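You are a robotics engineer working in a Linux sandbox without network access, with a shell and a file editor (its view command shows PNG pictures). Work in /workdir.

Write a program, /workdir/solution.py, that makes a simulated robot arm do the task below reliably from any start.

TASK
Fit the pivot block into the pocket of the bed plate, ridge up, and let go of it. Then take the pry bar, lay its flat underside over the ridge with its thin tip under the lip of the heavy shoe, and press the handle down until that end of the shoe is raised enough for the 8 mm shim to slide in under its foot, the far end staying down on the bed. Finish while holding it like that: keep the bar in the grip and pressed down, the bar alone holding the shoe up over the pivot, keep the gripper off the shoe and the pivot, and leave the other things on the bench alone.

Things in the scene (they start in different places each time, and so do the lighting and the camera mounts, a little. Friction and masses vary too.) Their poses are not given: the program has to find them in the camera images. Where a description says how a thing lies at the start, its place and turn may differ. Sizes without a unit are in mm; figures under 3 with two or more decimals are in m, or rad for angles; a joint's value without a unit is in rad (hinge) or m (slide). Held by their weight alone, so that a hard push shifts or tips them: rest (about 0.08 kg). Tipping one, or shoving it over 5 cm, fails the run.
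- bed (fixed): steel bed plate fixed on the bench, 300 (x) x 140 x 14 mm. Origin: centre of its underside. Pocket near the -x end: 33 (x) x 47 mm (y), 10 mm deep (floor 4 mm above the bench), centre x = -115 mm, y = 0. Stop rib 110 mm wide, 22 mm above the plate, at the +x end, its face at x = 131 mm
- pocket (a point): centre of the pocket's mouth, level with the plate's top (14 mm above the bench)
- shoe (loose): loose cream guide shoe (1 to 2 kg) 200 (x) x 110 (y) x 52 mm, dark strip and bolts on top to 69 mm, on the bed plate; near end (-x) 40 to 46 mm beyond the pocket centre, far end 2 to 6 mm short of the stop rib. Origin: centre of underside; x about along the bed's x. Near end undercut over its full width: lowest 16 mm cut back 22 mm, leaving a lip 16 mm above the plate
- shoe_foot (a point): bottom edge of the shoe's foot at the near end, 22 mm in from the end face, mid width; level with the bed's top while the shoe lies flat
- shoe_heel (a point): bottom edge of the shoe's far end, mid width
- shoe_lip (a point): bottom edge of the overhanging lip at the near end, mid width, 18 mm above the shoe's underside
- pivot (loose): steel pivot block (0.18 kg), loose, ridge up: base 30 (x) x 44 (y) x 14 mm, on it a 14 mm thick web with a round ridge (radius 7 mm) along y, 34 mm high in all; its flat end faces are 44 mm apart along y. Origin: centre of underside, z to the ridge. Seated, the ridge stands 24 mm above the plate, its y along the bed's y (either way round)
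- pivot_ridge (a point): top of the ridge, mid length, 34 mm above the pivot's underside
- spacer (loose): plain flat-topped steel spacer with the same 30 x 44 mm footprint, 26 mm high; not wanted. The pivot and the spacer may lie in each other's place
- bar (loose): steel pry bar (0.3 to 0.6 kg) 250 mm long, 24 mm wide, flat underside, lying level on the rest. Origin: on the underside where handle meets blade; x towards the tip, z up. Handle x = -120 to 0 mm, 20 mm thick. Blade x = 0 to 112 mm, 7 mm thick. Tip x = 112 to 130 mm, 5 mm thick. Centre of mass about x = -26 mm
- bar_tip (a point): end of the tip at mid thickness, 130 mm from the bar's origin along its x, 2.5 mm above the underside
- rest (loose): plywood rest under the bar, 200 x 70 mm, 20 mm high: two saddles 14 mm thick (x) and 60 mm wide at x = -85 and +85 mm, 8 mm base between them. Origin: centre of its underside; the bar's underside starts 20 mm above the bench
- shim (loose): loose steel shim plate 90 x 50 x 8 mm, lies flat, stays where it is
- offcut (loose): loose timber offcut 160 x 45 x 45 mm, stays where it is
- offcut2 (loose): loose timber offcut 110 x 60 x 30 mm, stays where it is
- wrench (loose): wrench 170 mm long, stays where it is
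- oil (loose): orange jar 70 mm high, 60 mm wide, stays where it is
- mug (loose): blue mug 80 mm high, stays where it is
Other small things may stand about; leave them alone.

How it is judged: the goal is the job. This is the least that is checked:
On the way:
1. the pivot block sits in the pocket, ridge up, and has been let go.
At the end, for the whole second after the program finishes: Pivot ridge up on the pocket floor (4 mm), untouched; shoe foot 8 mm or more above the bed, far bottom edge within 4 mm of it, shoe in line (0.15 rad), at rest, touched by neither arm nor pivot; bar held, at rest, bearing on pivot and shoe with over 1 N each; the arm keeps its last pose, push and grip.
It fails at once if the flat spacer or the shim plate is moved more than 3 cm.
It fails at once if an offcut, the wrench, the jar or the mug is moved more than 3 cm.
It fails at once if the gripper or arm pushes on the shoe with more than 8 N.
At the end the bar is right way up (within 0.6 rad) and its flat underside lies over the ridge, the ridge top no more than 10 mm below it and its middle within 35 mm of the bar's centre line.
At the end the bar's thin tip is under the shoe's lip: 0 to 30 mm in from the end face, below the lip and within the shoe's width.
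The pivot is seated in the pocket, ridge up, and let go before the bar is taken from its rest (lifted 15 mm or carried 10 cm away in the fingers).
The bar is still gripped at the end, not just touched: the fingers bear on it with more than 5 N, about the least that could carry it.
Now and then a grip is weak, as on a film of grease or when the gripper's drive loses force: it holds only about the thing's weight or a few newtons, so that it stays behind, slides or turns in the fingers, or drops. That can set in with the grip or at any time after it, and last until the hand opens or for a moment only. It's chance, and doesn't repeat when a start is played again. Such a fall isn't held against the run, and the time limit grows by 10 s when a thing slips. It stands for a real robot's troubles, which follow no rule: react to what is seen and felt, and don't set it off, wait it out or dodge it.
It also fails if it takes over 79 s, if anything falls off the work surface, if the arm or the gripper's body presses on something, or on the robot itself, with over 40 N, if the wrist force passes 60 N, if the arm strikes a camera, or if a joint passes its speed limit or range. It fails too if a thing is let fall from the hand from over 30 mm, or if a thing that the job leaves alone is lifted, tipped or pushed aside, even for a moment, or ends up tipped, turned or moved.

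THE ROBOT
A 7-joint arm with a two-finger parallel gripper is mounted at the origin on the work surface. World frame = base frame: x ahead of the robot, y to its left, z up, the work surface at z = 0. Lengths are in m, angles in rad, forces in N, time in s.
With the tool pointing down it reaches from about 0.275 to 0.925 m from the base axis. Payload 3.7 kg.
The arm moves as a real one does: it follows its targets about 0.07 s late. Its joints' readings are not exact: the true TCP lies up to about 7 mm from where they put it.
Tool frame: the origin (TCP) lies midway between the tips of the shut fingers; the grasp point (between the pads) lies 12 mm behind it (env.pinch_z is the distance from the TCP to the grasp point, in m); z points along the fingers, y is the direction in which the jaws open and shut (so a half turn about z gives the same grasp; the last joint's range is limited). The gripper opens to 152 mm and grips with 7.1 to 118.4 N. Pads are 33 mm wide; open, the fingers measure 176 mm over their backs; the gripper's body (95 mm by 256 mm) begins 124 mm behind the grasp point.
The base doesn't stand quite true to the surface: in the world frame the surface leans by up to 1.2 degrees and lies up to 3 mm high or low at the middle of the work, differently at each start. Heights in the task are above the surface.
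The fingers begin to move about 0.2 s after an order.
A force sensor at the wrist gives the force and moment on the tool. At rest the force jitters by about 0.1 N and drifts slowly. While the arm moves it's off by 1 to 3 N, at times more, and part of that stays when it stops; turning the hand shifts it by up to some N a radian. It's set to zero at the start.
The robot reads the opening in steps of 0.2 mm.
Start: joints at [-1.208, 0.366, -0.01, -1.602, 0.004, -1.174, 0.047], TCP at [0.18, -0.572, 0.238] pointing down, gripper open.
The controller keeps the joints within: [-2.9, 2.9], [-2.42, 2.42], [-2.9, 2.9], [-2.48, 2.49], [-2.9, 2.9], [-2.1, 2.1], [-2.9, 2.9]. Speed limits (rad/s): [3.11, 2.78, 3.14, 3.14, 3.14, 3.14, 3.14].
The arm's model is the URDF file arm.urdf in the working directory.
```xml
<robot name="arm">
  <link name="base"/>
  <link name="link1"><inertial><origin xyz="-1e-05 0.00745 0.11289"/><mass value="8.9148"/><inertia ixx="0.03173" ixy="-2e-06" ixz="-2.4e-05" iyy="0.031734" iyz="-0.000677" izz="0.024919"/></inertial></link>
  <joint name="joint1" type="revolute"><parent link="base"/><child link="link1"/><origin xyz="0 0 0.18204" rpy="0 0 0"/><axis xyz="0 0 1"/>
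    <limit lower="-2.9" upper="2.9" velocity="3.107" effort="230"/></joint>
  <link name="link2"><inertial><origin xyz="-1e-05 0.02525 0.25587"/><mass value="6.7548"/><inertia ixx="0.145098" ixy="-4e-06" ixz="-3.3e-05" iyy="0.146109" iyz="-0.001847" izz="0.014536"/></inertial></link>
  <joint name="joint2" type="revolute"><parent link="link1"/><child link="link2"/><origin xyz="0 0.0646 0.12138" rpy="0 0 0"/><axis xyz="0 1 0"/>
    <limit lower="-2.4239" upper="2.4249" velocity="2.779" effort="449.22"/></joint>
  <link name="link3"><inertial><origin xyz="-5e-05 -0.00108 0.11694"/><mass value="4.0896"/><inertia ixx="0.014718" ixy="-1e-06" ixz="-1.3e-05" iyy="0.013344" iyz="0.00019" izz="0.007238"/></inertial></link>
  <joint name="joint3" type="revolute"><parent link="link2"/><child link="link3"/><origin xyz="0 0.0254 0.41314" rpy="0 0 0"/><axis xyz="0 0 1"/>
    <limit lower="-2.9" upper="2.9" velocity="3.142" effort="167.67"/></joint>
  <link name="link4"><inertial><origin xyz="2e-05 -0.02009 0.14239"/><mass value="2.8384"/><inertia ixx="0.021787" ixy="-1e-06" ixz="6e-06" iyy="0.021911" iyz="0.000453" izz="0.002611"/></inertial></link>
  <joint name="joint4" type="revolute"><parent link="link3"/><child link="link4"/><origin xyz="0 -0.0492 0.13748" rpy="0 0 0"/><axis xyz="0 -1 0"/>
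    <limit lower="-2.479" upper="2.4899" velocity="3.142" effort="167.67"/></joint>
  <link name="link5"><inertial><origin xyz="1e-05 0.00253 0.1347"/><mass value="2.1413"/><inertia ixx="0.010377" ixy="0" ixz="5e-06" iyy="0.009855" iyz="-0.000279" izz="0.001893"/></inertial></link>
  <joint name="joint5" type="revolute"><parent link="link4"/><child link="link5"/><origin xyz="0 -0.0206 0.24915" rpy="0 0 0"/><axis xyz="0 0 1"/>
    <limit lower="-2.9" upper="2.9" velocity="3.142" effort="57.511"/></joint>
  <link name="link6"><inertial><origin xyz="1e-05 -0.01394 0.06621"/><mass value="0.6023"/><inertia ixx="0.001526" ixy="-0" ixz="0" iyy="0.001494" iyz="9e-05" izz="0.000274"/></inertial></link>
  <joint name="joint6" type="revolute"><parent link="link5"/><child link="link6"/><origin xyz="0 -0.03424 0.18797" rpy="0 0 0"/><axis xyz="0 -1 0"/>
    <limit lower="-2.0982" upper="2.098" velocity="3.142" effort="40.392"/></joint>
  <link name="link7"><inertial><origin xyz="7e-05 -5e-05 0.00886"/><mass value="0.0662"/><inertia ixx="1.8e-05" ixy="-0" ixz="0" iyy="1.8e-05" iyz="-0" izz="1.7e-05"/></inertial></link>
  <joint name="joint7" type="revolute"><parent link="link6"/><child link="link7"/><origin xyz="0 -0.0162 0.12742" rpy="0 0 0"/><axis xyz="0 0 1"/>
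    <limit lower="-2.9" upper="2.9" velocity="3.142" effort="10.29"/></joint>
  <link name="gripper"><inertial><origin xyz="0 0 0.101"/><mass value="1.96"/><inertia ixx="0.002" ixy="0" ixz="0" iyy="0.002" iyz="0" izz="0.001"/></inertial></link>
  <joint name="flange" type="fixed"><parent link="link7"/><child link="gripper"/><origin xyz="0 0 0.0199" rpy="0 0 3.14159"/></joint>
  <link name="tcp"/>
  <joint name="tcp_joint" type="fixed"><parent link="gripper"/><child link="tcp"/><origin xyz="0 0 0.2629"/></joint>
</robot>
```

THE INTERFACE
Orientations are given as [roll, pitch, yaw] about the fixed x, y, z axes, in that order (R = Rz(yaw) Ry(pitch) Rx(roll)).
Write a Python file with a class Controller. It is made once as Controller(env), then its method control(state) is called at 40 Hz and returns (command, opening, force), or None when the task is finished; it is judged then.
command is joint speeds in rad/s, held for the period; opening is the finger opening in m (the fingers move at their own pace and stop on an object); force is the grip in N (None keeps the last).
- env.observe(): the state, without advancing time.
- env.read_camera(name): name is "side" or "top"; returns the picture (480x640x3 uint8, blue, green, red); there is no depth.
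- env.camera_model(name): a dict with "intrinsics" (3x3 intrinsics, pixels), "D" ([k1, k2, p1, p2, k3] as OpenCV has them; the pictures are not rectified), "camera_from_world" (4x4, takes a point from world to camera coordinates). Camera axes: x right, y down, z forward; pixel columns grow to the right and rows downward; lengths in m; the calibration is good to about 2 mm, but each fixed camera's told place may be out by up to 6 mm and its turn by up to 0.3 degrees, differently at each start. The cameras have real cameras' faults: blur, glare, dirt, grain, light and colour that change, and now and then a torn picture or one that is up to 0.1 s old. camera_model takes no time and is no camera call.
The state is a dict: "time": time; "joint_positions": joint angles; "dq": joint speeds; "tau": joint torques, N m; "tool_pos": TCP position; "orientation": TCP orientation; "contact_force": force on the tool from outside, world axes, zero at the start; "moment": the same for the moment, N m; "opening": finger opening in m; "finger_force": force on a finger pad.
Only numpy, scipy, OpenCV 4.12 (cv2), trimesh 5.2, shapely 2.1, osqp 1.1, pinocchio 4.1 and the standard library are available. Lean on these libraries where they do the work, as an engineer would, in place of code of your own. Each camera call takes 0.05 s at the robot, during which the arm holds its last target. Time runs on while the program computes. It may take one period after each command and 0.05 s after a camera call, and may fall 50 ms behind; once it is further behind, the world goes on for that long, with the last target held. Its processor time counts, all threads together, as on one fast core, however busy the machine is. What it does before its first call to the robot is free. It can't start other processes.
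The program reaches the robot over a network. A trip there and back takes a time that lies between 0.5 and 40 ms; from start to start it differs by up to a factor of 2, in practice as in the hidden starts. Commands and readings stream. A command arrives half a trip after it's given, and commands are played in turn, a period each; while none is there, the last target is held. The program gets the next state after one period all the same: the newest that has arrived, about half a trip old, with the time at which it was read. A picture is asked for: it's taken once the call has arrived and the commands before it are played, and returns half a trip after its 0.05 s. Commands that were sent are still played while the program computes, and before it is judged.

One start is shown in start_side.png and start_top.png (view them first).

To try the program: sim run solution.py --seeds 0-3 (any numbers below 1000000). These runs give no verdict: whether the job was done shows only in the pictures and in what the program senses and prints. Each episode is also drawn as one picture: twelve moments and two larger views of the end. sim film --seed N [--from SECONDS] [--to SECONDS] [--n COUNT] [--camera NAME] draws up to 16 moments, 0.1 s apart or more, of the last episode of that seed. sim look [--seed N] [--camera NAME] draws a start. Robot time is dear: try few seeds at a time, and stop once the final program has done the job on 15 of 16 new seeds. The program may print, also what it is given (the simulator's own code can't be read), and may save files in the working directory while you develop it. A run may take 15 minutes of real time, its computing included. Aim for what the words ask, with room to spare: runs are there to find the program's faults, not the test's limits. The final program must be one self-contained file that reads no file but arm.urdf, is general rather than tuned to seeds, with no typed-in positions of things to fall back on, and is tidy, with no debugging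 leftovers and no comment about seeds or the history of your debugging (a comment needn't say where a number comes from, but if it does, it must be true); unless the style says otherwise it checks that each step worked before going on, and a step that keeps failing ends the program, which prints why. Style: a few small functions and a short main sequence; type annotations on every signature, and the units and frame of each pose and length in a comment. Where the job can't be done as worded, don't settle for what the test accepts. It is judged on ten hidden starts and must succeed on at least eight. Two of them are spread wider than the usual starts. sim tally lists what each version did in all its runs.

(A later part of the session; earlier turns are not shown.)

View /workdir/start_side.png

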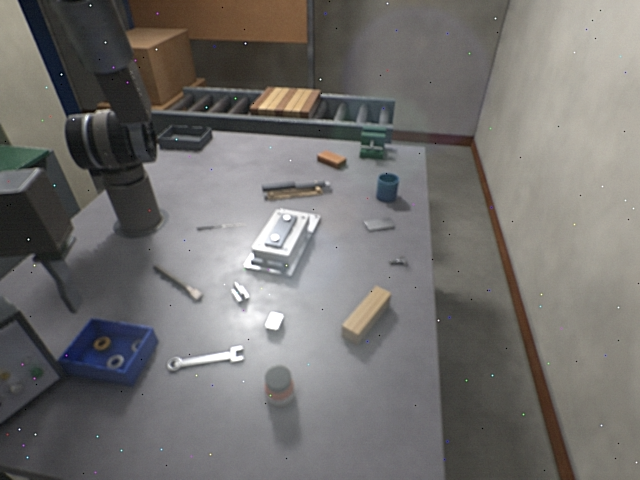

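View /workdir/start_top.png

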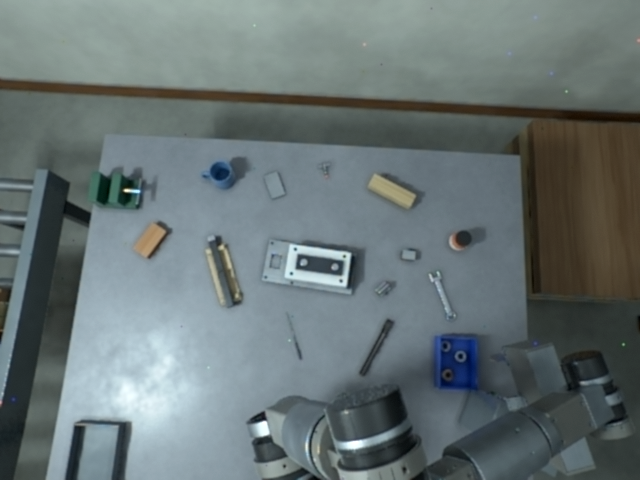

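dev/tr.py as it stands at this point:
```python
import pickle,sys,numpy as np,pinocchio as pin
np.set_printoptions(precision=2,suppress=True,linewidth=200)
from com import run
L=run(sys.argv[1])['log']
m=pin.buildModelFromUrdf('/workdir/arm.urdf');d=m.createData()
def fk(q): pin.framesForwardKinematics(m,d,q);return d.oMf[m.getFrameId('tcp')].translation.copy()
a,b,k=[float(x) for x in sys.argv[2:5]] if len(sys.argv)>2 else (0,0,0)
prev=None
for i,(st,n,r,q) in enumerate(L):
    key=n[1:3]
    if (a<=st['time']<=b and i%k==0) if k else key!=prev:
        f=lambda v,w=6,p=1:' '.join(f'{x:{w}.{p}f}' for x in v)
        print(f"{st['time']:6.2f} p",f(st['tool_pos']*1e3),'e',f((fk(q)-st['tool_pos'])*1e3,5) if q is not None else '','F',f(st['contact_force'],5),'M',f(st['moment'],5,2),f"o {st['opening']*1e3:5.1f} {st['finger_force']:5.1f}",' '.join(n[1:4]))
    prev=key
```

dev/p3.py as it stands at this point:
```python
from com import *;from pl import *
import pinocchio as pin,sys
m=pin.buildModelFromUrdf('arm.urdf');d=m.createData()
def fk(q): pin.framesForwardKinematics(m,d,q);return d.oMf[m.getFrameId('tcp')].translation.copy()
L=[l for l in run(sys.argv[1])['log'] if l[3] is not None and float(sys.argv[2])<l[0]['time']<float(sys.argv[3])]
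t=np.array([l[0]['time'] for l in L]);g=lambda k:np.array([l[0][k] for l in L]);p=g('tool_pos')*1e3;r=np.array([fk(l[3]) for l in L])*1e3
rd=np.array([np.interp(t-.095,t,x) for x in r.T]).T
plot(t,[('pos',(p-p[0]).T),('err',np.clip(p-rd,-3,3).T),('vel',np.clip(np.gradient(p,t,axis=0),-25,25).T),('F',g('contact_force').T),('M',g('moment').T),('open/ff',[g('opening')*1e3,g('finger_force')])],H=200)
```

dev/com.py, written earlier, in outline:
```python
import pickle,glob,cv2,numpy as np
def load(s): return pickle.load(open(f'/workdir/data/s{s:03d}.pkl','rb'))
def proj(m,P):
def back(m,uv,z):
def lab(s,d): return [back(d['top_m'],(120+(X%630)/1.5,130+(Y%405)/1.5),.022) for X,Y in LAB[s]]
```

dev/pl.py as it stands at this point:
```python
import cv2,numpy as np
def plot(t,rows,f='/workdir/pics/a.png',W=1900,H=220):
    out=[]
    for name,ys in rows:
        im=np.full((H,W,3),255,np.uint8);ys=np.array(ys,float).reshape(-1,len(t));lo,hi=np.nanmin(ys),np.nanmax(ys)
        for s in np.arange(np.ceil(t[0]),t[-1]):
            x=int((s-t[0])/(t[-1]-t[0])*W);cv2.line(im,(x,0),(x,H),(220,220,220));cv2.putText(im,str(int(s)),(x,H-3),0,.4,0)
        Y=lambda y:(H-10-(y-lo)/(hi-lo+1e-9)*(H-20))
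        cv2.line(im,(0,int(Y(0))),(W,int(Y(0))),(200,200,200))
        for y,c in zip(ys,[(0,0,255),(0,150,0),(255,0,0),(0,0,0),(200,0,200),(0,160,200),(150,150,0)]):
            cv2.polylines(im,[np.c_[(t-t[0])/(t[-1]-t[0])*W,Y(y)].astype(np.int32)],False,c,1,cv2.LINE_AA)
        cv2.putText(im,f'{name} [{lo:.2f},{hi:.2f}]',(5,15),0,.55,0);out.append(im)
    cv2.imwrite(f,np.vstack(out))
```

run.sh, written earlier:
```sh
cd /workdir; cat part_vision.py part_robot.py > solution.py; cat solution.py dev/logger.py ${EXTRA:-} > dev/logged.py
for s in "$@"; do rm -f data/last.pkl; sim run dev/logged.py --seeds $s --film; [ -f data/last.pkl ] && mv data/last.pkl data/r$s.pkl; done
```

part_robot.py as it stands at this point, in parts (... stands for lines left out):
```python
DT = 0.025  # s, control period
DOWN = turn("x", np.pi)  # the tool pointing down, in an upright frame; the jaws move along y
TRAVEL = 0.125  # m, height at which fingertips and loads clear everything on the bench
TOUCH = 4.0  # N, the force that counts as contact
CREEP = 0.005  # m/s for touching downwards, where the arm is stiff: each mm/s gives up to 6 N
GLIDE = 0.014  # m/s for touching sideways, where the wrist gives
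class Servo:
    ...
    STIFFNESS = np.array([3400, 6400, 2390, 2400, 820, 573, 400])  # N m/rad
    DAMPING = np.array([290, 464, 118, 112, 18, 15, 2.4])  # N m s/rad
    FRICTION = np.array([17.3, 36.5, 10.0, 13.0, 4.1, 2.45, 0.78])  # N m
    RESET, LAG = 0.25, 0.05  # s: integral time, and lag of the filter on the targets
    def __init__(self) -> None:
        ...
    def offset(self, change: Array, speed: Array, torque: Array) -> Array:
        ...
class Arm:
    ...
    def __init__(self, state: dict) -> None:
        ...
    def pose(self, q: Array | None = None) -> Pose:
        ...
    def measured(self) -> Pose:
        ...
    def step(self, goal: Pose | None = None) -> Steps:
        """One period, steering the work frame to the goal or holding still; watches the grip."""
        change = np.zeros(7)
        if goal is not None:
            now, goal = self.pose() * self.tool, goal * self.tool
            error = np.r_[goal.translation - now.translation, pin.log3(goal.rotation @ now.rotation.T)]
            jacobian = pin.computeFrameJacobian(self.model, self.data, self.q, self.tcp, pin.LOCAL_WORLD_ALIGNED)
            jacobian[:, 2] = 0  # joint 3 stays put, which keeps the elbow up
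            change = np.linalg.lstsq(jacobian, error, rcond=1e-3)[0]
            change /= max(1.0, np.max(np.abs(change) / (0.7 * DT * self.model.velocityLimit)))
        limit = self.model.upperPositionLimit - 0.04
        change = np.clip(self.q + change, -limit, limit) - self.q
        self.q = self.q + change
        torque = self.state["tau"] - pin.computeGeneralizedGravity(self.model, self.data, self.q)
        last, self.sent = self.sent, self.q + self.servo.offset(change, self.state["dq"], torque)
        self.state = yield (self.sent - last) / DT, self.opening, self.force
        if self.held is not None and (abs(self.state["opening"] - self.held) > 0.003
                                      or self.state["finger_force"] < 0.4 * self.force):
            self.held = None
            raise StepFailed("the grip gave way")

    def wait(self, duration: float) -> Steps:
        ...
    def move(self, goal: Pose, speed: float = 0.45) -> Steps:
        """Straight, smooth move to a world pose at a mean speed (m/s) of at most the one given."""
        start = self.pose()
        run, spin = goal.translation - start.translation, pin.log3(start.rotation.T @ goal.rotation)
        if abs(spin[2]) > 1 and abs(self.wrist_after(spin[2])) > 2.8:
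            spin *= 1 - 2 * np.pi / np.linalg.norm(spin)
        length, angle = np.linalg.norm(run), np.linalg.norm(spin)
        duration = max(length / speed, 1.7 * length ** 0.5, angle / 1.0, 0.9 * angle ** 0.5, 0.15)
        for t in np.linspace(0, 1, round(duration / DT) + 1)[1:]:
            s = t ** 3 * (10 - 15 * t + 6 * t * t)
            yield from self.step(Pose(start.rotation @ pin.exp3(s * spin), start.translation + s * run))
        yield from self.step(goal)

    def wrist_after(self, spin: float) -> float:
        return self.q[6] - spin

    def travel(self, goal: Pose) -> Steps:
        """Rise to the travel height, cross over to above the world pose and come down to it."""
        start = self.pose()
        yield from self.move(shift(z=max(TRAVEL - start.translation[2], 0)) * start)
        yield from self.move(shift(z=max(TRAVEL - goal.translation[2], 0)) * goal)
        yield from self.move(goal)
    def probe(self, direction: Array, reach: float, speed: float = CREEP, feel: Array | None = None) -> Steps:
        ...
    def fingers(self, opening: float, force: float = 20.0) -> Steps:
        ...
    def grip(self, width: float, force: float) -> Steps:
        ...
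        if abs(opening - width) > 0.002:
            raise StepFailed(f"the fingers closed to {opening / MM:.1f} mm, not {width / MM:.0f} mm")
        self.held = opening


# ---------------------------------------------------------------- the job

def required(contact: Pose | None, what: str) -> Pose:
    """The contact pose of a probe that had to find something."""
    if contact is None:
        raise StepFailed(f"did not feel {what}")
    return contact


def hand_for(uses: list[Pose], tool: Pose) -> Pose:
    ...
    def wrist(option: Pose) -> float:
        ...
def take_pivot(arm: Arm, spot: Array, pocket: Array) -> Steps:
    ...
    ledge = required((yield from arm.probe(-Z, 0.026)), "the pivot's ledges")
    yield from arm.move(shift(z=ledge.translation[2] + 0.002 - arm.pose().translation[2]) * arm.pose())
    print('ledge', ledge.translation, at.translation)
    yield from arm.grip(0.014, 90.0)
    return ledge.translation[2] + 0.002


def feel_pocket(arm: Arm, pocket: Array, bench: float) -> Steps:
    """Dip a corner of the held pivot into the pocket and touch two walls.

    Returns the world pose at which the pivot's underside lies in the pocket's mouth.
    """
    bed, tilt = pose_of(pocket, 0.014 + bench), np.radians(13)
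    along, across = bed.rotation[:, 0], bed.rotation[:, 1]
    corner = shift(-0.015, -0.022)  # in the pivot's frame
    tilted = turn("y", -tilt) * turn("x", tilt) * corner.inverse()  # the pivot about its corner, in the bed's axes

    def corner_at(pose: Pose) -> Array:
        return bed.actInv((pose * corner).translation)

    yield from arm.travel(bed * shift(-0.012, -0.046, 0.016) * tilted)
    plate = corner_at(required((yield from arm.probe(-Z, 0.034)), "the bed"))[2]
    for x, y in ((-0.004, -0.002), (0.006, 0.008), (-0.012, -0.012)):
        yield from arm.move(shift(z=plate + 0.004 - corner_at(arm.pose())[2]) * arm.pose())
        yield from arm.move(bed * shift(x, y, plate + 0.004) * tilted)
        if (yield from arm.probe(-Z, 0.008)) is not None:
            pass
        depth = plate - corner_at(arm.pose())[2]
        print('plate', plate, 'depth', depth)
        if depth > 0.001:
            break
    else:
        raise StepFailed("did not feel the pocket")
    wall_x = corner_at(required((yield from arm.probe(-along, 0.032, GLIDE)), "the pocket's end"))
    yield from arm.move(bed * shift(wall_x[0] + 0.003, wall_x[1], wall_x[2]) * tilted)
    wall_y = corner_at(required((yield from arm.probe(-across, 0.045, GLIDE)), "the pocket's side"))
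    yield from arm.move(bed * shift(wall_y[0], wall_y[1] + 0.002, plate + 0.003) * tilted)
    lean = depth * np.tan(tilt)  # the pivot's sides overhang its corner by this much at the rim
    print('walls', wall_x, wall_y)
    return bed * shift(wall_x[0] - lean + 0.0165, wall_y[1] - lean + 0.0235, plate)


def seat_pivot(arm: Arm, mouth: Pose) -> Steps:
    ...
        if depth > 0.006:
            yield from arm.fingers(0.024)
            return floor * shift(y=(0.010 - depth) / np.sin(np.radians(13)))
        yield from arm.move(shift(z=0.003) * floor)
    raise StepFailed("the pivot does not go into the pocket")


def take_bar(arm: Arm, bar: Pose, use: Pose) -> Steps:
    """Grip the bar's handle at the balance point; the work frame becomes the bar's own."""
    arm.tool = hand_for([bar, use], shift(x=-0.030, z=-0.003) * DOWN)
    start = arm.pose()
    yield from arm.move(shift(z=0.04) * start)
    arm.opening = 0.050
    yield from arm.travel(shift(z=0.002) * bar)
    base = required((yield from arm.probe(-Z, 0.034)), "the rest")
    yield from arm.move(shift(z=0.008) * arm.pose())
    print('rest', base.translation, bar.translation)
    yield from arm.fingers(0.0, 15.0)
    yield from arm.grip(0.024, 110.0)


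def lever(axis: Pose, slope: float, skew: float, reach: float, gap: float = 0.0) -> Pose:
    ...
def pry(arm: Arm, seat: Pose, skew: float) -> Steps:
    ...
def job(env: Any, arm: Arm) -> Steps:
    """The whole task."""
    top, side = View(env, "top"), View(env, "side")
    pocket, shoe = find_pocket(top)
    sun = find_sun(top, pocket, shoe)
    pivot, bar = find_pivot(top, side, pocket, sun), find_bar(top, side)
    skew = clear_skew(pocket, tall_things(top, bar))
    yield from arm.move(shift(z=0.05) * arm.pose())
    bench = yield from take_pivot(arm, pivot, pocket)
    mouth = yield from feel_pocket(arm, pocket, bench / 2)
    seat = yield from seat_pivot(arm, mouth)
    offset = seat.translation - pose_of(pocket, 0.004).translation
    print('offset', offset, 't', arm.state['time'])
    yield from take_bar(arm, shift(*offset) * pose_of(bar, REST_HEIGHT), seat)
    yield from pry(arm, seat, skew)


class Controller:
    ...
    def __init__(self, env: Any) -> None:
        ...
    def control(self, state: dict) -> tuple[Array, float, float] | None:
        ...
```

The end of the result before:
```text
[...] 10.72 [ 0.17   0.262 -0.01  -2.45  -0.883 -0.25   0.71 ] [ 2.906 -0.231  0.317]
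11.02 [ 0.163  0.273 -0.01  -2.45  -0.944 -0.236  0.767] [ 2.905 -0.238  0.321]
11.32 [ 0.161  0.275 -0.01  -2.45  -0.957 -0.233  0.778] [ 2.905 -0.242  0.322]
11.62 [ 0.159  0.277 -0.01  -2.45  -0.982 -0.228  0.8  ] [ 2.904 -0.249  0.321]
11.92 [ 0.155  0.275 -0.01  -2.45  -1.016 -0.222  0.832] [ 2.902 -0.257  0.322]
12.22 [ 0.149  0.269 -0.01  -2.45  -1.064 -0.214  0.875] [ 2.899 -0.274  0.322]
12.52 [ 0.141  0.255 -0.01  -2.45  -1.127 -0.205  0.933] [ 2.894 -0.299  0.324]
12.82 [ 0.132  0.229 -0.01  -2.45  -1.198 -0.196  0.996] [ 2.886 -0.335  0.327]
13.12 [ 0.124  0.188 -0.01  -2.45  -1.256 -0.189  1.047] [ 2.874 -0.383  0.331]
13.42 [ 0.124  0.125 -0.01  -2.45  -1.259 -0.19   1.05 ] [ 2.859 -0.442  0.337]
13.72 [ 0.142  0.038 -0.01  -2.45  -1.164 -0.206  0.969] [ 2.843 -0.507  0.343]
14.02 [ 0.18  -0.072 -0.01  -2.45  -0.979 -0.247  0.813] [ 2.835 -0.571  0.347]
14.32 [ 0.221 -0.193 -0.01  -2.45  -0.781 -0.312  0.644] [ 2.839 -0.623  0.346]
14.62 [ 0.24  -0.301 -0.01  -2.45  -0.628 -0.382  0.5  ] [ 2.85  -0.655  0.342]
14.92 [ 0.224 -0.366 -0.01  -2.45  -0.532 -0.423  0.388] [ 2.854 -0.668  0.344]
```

```bash
cd /workdir; python3 - <<'E'
s=open('part_robot.py').read()
s=s.replace('''            jacobian = pin.comp''','''            if np.linalg.norm(error[:3]) > 0.06:
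                raise StepFailed("the arm cannot reach the pose")
            jacobian = pin.comp''')
s=s.replace('''        limit = self.model.upperPositionLimit - 0.04
        change = np.clip(self.q + change, -limit, limit) - self.q
''','''        if np.any(np.abs(self.q + change) > self.model.upperPositionLimit - 0.04):
            raise StepFailed("a joint would pass its range")
''')
s=s.replace('''        if abs(spin[2]) > 1 and abs(self.wrist_after(spin[2])) > 2.8:
            spin *= 1 - 2 * np.pi / np.linalg.norm(spin)
''','''        swing = np.angle(complex(*goal.translation[:2]) / complex(*start.translation[:2]))
        if abs(spin[2]) > 1 and abs(self.q[6] + swing - spin[2]) > 2.8:  # the last joint has to go the long way
            spin *= 1 - 2 * np.pi / np.linalg.norm(spin)
''')
s=s.replace('''    def wrist_after(self, spin: float) -> float:
        return self.q[6] - spin

''','')
a=s.index("def feel_pocket");b=s.index("def take_bar")
s=s[:a]+'''def feel_pocket(arm: Arm, bed: Pose, side: float) -> Steps:
    """Dip a corner of the held pivot into the pocket and touch two walls.

    bed is the rough world pose of the pocket's mouth; the hand leans away from the shoe and to the
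    side (+1 or -1 along the bed's y). Returns the pose at which the pivot's underside lies in the mouth.
    """
    corner = shift(-0.015, 0.022 * side)  # in the pivot's frame
    tilted = turn("y", -TILT) * turn("x", -TILT * side) * corner.inverse()

    def corner_at(point: Array) -> Pose:
        return bed * shift(*point * [1, side, 1]) * tilted

    def corner_of(pose: Pose) -> Array:
        return bed.actInv((pose * corner).translation) * [1, side, 1]

    yield from arm.travel(corner_at(np.array([-0.012, 0.046, 0.012])))
    plate = corner_of(required((yield from arm.probe(-Z, 0.026)), "the bed"))[2]
    for x, y in ((-0.004, 0.004), (0.006, -0.008), (-0.012, 0.014)):
        yield from arm.move(corner_at(np.r_[corner_of(arm.pose())[:2], plate + 0.004]))
        yield from arm.move(corner_at(np.array([x, y, plate + 0.004])))
        yield from arm.probe(-Z, 0.008)
        print('plate', plate, 'dip', corner_of(arm.pose()))
        if corner_of(arm.pose())[2] < plate - 0.0012:
            break
    else:
        raise StepFailed("did not feel the pocket")
    end = corner_of(required((yield from arm.probe(-bed.rotation[:, 0], 0.032, GLIDE)), "the pocket's end"))
    yield from arm.move(corner_at(np.r_[end[0] + 0.004, end[1], plate - 0.003]))
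    wall = corner_of(required((yield from arm.probe(side * bed.rotation[:, 1], 0.045, GLIDE)), "the pocket's side"))
    yield from arm.move(corner_at(np.r_[wall[0], wall[1] - 0.003, plate + 0.005]))
    print('walls', end, wall)
    x = end[0] - (plate - end[2]) * np.tan(TILT)  # the pivot's sides overhang its corner at the rim
    y = wall[1] + (plate - wall[2]) * np.tan(TILT)
    return bed * shift(x + 0.0165, side * (y - 0.0235), plate)


def seat_pivot(arm: Arm, mouth: Pose, side: float) -> Steps:
    """Lower the pivot to the pocket's floor and let go; returns the world pose of its underside."""
    for x, y in ((0, 0), (0.0015, 0), (-0.0015, 0), (0, 0.0015), (0, -0.0015)):
        yield from arm.move(mouth * shift(x, y, 0.006))
        floor = required((yield from arm.probe(-Z, 0.022)), "the pocket's floor")
        depth = (mouth.translation - floor.translation)[2]
        print('seat', depth, mouth.actInv(floor.translation))
        if depth > 0.006:
            yield from arm.fingers(0.024)
            # A pivot held off centre along its ridge touched the plate with its corner that much higher or lower.
            return floor * shift(y=side * (depth - 0.010) / np.sin(TILT))
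        yield from arm.move(shift(z=0.003) * floor)
    raise StepFailed("the pivot does not go into the pocket")


'''+s[b:]
s=s.replace('''def required(''','''TILT = np.radians(13)  # of the pivot about both level axes while its corner feels for the pocket


def required(''')
s=s.replace('''    mouth = yield from feel_pocket(arm, pocket, bench / 2)
    seat = yield from seat_pivot(arm, mouth)''','''    bed = pose_of(pocket, 0.014 + bench / 2)
    outwards = np.copysign(1, bed.rotation[:, 1] @ bed.translation)
    mouth = yield from feel_pocket(arm, bed, outwards)
    seat = yield from seat_pivot(arm, mouth, outwards)''')
open('part_robot.py','w').write(s)
E
bash dev/run.sh 1; python3 dev/tr.py 1 | tail -n +14;python3 dev/p3.py 1 11 60
```

View /workdir/pics/a.png

```text
seed 1: ran (42.29 s, 1.92 s of it while the program computed)
  peaks (forces smoothed over 0.04 s; joint_speed as a share of its limit): {'wrist_N': 13.46, 'joint_speed': 0.56}
  printed:
    CAND 27 [(5.5, [0.393, -0.315, 1.215]), (-0.6, [0.611, 0.5, 1.429]), (-2.0, [0.41, -0.037, 0.277])]
    centre 0.014
    ledge [ 0.3934 -0.3152  0.0048] [ 0.3932 -0.3154  0.    ]
    plate 0.0028617887015197976 dip [-0.0041  0.0039 -0.0011]
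    walls [-0.0043  0.004  -0.0007] [-0.0005  0.0174 -0.0001]
    seat 0.0011366545808531407 [ 0.0002 -0.0002 -0.0011]
    seat 0.011099740303732685 [ 0.0015 -0.     -0.0111]
    offset [ 0.0029 -0.0125  0.0051] t 24.1667
    rest [0.4792 0.2511 0.0164] [0.479  0.2515 0.0251]
    gap 0.0019454106827492762
    tip False 0.05837802025337306
    end 0.0023845377739289504 10.487584717746886 {'time': 40.9917, 'joint_positions': array([ 0.2501,  0.4128, -0.0104, -2.122 , -0.0247, -0.6027,  1.5626]), 'dq': array([-0.0002, -0.0002, -0.0007, -0.0006,  0.0009, -0.0018, -0.0009]), 'tau': array([ 13.012 , -77.1138,   4.1764,  21.9498,  -4.13  ,  -4.0018,   0.4556]), 'tool_pos': array([0.4673, 0.0765, 0.0398]), 'orientation': array([-3.1378, -0.0183, -1.3017]), 'contact_force': array([3.6589, 2.6244, 5.4441]), 'moment': array([ 0.1458, -1.0419,  0.4108]), 'finger_force': 109.99273896217346, 'opening': 0.0235}
seed 1 drawn, picture: /workdir/pics/film_34_1.png
1 run
  7.99 p  393.7 -315.3   23.2 e  -0.8   0.2  -0.3 F   1.0   0.8  -1.3 M  0.02 -0.04  0.02 o  13.5  89.9 feel_pocket:568 travel:472 move:466
  8.59 p  396.1 -316.0  144.9 e  -3.1   0.9  -3.9 F   0.7   0.8   1.8 M -0.00 -0.02  0.02 o  13.5  89.9 feel_pocket:568 travel:473 move:466
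  9.59 p  518.1    0.1  139.7 e   0.0  -2.2   0.4 F   1.0   3.9  -2.3 M  1.04 -0.51 -0.00 o  13.5  89.9 feel_pocket:568 travel:474 move:466
 10.12 p  518.2   -0.5   53.9 e  -0.1  -1.6  -1.1 F   0.1   1.0  -5.3 M  0.87 -0.44  0.00 o  13.5  89.9 feel_pocket:569 probe:483 wait:451
 10.37 p  519.2   -1.5   52.7 e  -1.1  -0.6   0.1 F   0.5   1.2  -1.9 M  0.76 -0.45  0.01 o  13.5  89.9 feel_pocket:569 probe:486 step:441
 12.39 p  518.1   -2.3   43.6 e  -0.2   0.3   1.0 F   0.2   1.2   2.5 M  0.62 -0.18 -0.03 o  13.5  89.9 feel_pocket:569 probe:490 step:441
 12.42 p  518.2   -2.3   43.6 e  -0.2   0.4   1.2 F   0.1   0.9   2.9 M  0.49 -0.26  0.00 o  13.5  89.9 feel_pocket:571 move:466 step:441
 12.57 p  518.2   -2.2   46.3 e  -0.3   0.3   1.4 F   0.3   1.8  -1.5 M  0.83 -0.41 -0.01 o  13.5  89.9 feel_pocket:571 move:467 step:441
 12.59 p  518.3   -2.1   47.0 e  -0.5   0.1   0.6 F   0.4   2.2  -1.3 M  0.77 -0.40 -0.01 o  13.5  89.9 feel_pocket:572 move:466 step:441
 12.94 p  481.4  -17.5   48.0 e  -1.6  -3.4  -0.4 F  -3.1   0.4  -1.4 M  0.61  0.08 -0.09 o  13.5  89.9 feel_pocket:572 move:467 step:441
 12.97 p  479.8  -18.2   48.5 e  -0.1  -2.7  -0.9 F  -3.1   0.2  -1.1 M  0.60  0.01 -0.09 o  13.5  89.9 feel_pocket:573 probe:483 wait:451
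 13.22 p  481.1  -19.3   49.0 e  -1.3  -1.6  -1.3 F   0.7   1.1  -1.5 M  0.78 -0.41  0.03 o  13.5  89.9 feel_pocket:573 probe:486 step:441
 14.92 p  479.6  -21.0   40.0 e  -0.0   0.2  -0.4 F   0.1   1.4  -1.9 M  0.70 -0.43  0.02 o  13.5  89.9 feel_pocket:579 probe:483 wait:451
 15.17 p  479.7  -21.1   40.0 e  -0.1   0.3  -0.4 F   0.0   1.4  -1.9 M  0.76 -0.42  0.00 o  13.5  89.9 feel_pocket:579 probe:486 step:441
 15.34 p  479.7  -20.6   40.1 e   0.1  -1.0  -0.5 F   1.3  -5.9  -1.3 M -1.39 -0.65  0.31 o  13.5  90.0 feel_pocket:579 probe:490 step:441
 15.37 p  479.7  -20.4   40.1 e   0.2  -1.3  -0.5 F   1.5  -8.2   0.0 M -2.16 -0.72  0.41 o  13.5  90.0 feel_pocket:580 move:466 step:441
 15.52 p  480.1  -23.4   40.2 e   0.7  -1.0   0.5 F   0.6   0.8  -2.1 M  0.68 -0.44  0.04 o  13.5  89.9 feel_pocket:580 move:467 step:441
 15.54 p  480.4  -23.9   40.3 e   0.3  -0.6   0.4 F   0.1   0.9  -2.1 M  0.72 -0.40  0.02 o  13.5  89.9 feel_pocket:581 probe:483 wait:451
 15.79 p  481.6  -24.7   40.6 e  -0.9   0.3   0.0 F   0.3   1.4  -2.1 M  0.80 -0.41  0.01 o  13.5  89.9 feel_pocket:581 probe:486 step:441
 16.92 p  493.7  -20.7   40.7 e  -1.0  -0.2  -0.6 F  -4.4   0.9  -0.1 M  0.58  0.98 -0.27 o  13.5  89.9 feel_pocket:581 probe:490 step:441
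 16.94 p  493.7  -20.7   40.7 e  -1.2  -0.2  -0.2 F  -4.5   0.5   1.7 M  0.28  1.32 -0.32 o  13.5  89.9 feel_pocket:582 move:466 step:441
 17.09 p  493.3  -21.1   44.7 e  -2.6  -0.4   4.0 F   0.5   1.3  -3.0 M  0.81 -0.48  0.02 o  13.5  89.9 feel_pocket:582 move:467 step:441
 17.12 p  493.4  -21.2   46.6 e  -2.7  -0.4   2.1 F   0.9   1.1  -1.2 M  0.71 -0.45  0.03 o  13.5  89.9 seat_pivot:592 move:466 step:441
 17.62 p  490.2  -24.8   45.2 e  -0.9   1.0  -3.0 F  -1.3  -0.9  -1.7 M -0.20  0.10  0.03 o  13.5  89.9 seat_pivot:592 move:467 step:441
 17.64 p  490.2  -25.4   45.1 e  -0.9   1.6  -2.9 F  -1.0  -1.0  -1.7 M -0.19  0.09  0.02 o  13.5  89.9 seat_pivot:593 probe:483 wait:451
 17.89 p  492.0  -24.9   44.7 e  -2.7   1.1  -2.5 F   0.5   1.4  -1.1 M  0.02 -0.01  0.03 o  13.5  89.9 seat_pivot:593 probe:486 step:441
 19.47 p  489.2  -24.1   35.1 e  -0.1  -0.2   1.0 F  -0.3   0.1   4.3 M -0.06  0.18  0.02 o  13.5  89.9 seat_pivot:593 probe:490 step:441
 19.49 p  489.2  -24.1   35.1 e  -0.1  -0.2   1.1 F   0.2   0.0   6.0 M -0.09  0.16  0.03 o  13.5  89.9 seat_pivot:600 move:466 step:441
 19.64 p  489.2  -24.0   37.3 e  -0.0  -0.1   0.8 F  -0.3   0.6  -1.3 M  0.03  0.03  0.03 o  13.5  89.9 seat_pivot:600 move:467 step:441
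 19.67 p  489.4  -24.0   37.9 e  -0.2  -0.1   0.4 F  -0.5   1.1  -1.2 M  0.03  0.00  0.02 o  13.5  89.9 seat_pivot:592 move:466 step:441
 19.82 p  489.6  -24.4   40.8 e   0.1  -0.9   1.5 F   0.1   0.7  -1.9 M -0.00  0.09  0.01 o  13.5  89.9 seat_pivot:592 move:467 step:441
 19.84 p  489.9  -24.6   41.6 e  -0.1  -0.7   0.6 F   0.1   0.7  -1.4 M  0.03  0.04  0.02 o  13.5  89.9 seat_pivot:593 probe:483 wait:451
 20.09 p  491.1  -25.2   43.4 e  -1.4  -0.1  -1.2 F   0.3   1.3  -2.1 M  0.03  0.01  0.01 o  13.5  89.9 seat_pivot:593 probe:486 step:441
 23.67 p  489.7  -25.3   25.1 e  -0.1  -0.0   1.0 F  -0.4   0.5   3.9 M -0.06  0.19  0.03 o  13.5  89.9 seat_pivot:593 probe:490 step:441
 23.69 p  489.7  -25.3   25.1 e  -0.1  -0.0   1.0 F  -0.3   0.2   7.8 M -0.14  0.27  0.03 o  13.5  89.9 seat_pivot:597 fingers:500 step:441
 24.17 p  489.9  -25.2   26.7 e  -0.3  -0.1  -0.4 F  -0.4   1.4  -0.2 M  0.03  0.04  0.01 o  24.0   0.0 take_bar:608 move:466 step:441
 24.52 p  491.5  -24.8   65.1 e  -1.9  -0.5   1.0 F   1.7   1.3   2.6 M  0.02 -0.04  0.04 o  24.0   0.0 take_bar:608 move:467 step:441
 24.54 p  492.3  -24.8   67.7 e  -2.7  -0.5  -1.4 F   1.3   0.7   2.8 M  0.06 -0.06  0.00 o  24.0   0.0 take_bar:610 travel:472 move:466
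 24.97 p  491.7  -25.0  122.8 e  -2.1  -0.2  -0.8 F   1.1   0.8   3.0 M  0.05 -0.07  0.02 o  49.0   0.0 take_bar:610 travel:473 move:466
 25.87 p  449.6  246.5  123.8 e  -0.1  -0.7  -1.9 F  -0.1   3.6  -0.1 M  0.28  0.04  0.01 o  50.0   0.0 take_bar:610 travel:474 move:466
 26.42 p  449.6  246.2   24.3 e  -0.0  -0.4  -0.1 F  -0.6   0.9  -3.6 M  0.08  0.03  0.01 o  50.0   0.0 take_bar:611 probe:483 wait:451
 26.67 p  450.1  246.5   23.2 e  -0.6  -0.8   1.0 F   0.5   1.0   0.2 M  0.06 -0.04  0.02 o  50.0   0.0 take_bar:611 probe:486 step:441
 29.02 p  449.7  245.4   13.3 e  -0.6   0.3   1.0 F  -0.3   1.0   8.3 M  0.21  0.40  0.06 o  50.0   4.1 take_bar:611 probe:490 step:441
 29.04 p  449.7  245.4   13.3 e  -0.6   0.3   1.3 F  -0.7   1.1  12.1 M  0.36  0.59  0.06 o  50.0   6.1 take_bar:612 move:466 step:441
 29.19 p  448.5  244.7   17.9 e   0.6   1.0   4.4 F  -0.8   0.9  -0.5 M  0.01  0.06  0.01 o  50.0   0.0 take_bar:612 move:467 step:441
 29.22 p  448.7  244.8   19.7 e   0.5   0.8   2.7 F  -1.1   1.1   0.4 M  0.01  0.03  0.02 o  50.0   0.0 take_bar:614 fingers:500 step:441
 29.67 p  450.3  246.0   23.8 e  -1.2  -0.3  -1.4 F   0.2   0.7   0.8 M -0.07 -0.02 -0.00 o  24.0  15.0 take_bar:615 grip:506 fingers:500
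 29.97 p  450.3  246.0   23.8 e  -1.2  -0.3  -1.4 F   0.2   0.1   1.2 M -0.15 -0.05 -0.01 o  23.5 110.0 pry:631 travel:472 move:466
 30.52 p  451.7  246.8  124.4 e  -2.5  -1.1  -2.4 F   0.8   1.0  -0.5 M  0.09 -0.06  0.01 o  23.5 110.0 pry:631 travel:473 move:466
 32.09 p  465.6   86.5  135.5 e  -1.6   0.3  -1.2 F  -0.0  -0.3  -5.2 M -1.37 -0.39  0.03 o  23.5 110.0 pry:631 travel:474 move:466
 32.42 p  463.1   87.6  103.3 e   0.8  -0.7  -0.7 F  -0.7   0.6  -9.6 M -1.58 -0.40  0.06 o  23.5 110.0 pry:634 probe:483 wait:451
 32.67 p  462.3   87.8  100.3 e   1.6  -1.0   2.3 F  -0.5  -0.3  -5.0 M -1.35 -0.35  0.06 o  23.5 110.0 pry:634 probe:486 step:441
 33.82 p  463.5   90.1   95.2 e  -0.7  -0.8   0.9 F   0.3  -1.3  -0.7 M -1.78 -0.36  0.02 o  23.5 110.0 pry:634 probe:490 step:441
 33.84 p  463.5   90.1   95.1 e  -0.7  -0.8   1.0 F  -0.0  -1.2  -1.2 M -1.91 -0.43  0.03 o  23.5 110.0 pry:638 move:466 step:441
 33.99 p  464.7   90.0   95.8 e  -1.0  -0.3   0.3 F   0.5  -0.8  -4.7 M -1.37 -0.38  0.03 o  23.5 110.0 pry:638 move:467 step:441
 34.02 p  464.8   90.0   95.8 e  -1.1  -0.3   0.3 F   0.3   0.2  -5.3 M -1.29 -0.42  0.02 o  23.5 110.0 pry:641 probe:483 wait:451
 34.27 p  465.1   89.5   95.9 e  -1.4   0.2   0.2 F  -0.1  -0.2  -5.1 M -1.33 -0.36  0.04 o  23.5 110.0 pry:641 probe:486 step:441
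 36.54 p  471.5   62.1   83.4 e  -1.3   0.9  -0.3 F  -0.4   0.9  -1.1 M -1.25 -0.31  0.02 o  23.5 110.0 pry:641 probe:490 step:441
 36.57 p  471.7   61.8   83.3 e  -1.4   1.4  -0.1 F   1.4   0.2  -0.9 M -1.29 -0.54 -0.05 o  23.5 110.0 pry:644 move:466 step:441
 36.72 p  470.6   64.6   84.5 e  -1.6   3.6   1.3 F   0.1  -1.3  -5.7 M -1.55 -0.37  0.07 o  23.5 110.0 pry:644 move:467 step:441
 36.74 p  470.0   66.0   85.1 e  -1.0   2.2   0.6 F  -0.1   0.9  -4.9 M -1.20 -0.34  0.03 o  23.5 110.0 pry:645 wait:451 step:441
 36.99 p  469.4   68.2   86.5 e  -0.3   0.1  -0.9 F   0.1  -0.2  -5.1 M -1.34 -0.41  0.01 o  23.5 110.0 pry:650 step:441
 40.99 p  467.3   76.5   39.8 e  F   3.7   2.6   5.4 M  0.15 -1.04  0.41 o  23.5 110.0
```

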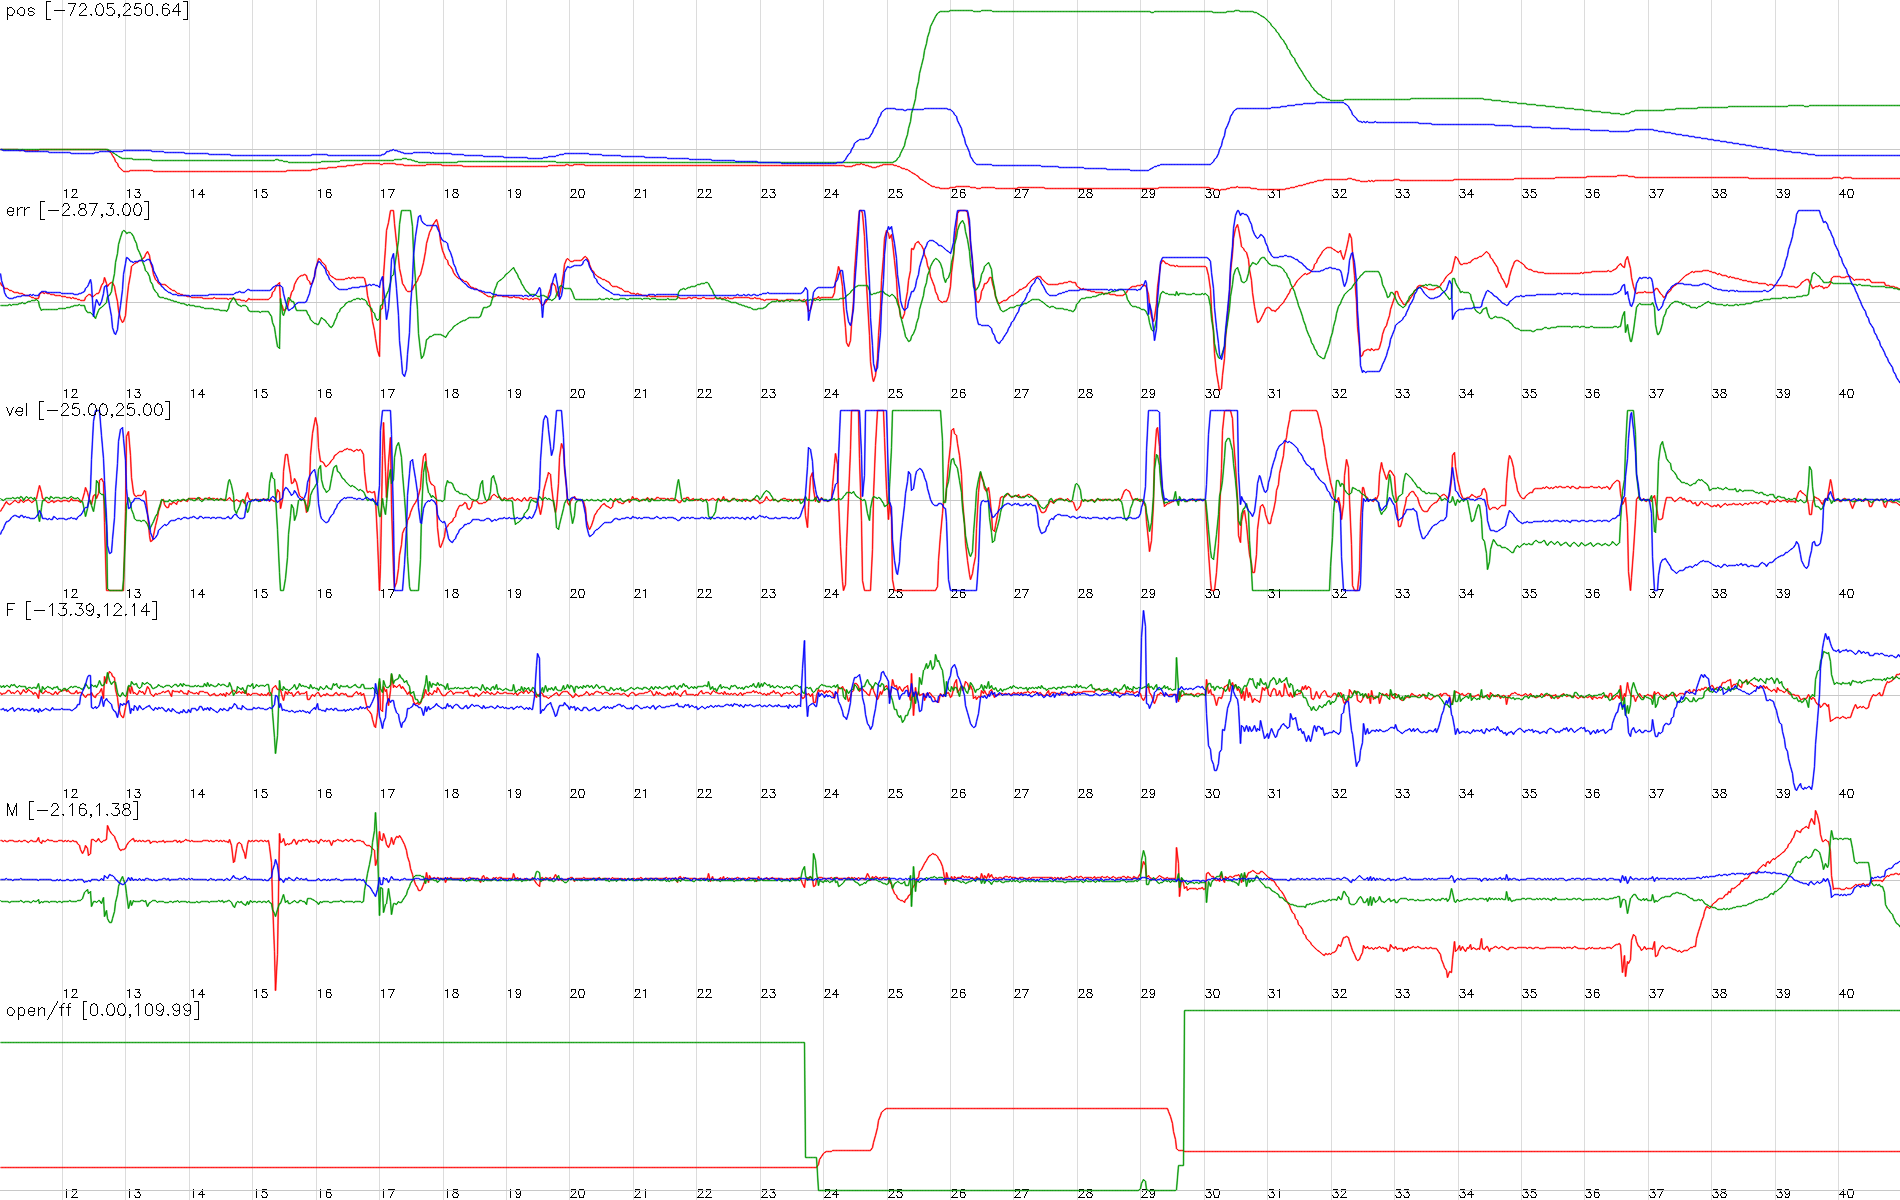

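View /workdir/pics/film_34_1.png

```bash
cd /workdir; cat > dev/p4.py <<'E'
from com import *;from pl import *
import pinocchio as pin,sys
m=pin.buildModelFromUrdf('arm.urdf');d=m.createData()
L=[l for l in run(sys.argv[1])['log'] if l[3] is not None and float(sys.argv[2])<l[0]['time']<float(sys.argv[3])]
t=np.array([l[0]['time'] for l in L]);g=lambda k:np.array([l[0][k] for l in L]);q=g('joint_positions');r=np.array([l[3] for l in L])
tau=g('tau')-np.array([pin.computeGeneralizedGravity(m,d,x).copy() for x in q]);F=np.array([17.3,36.5,10.0,13.0,4.1,2.45,0.78])
rd=np.array([np.interp(t-.09,t,x) for x in r.T]).T;v=np.gradient(r,t,axis=0)
plot(t,[(f'J{j+1} err mrad, 3*load, vel/10',[np.clip((q-rd)[:,j]*1e3,-8,8),3*np.clip(tau[:,j]/F[j],-2,2),np.clip(v[:,j]*100,-6,6)]) for j in(0,1,3,4,5)]+[('F',g('contact_force').T)],H=200)
E
python3 dev/p4.py 1 32 42
```

View /workdir/pics/a.png

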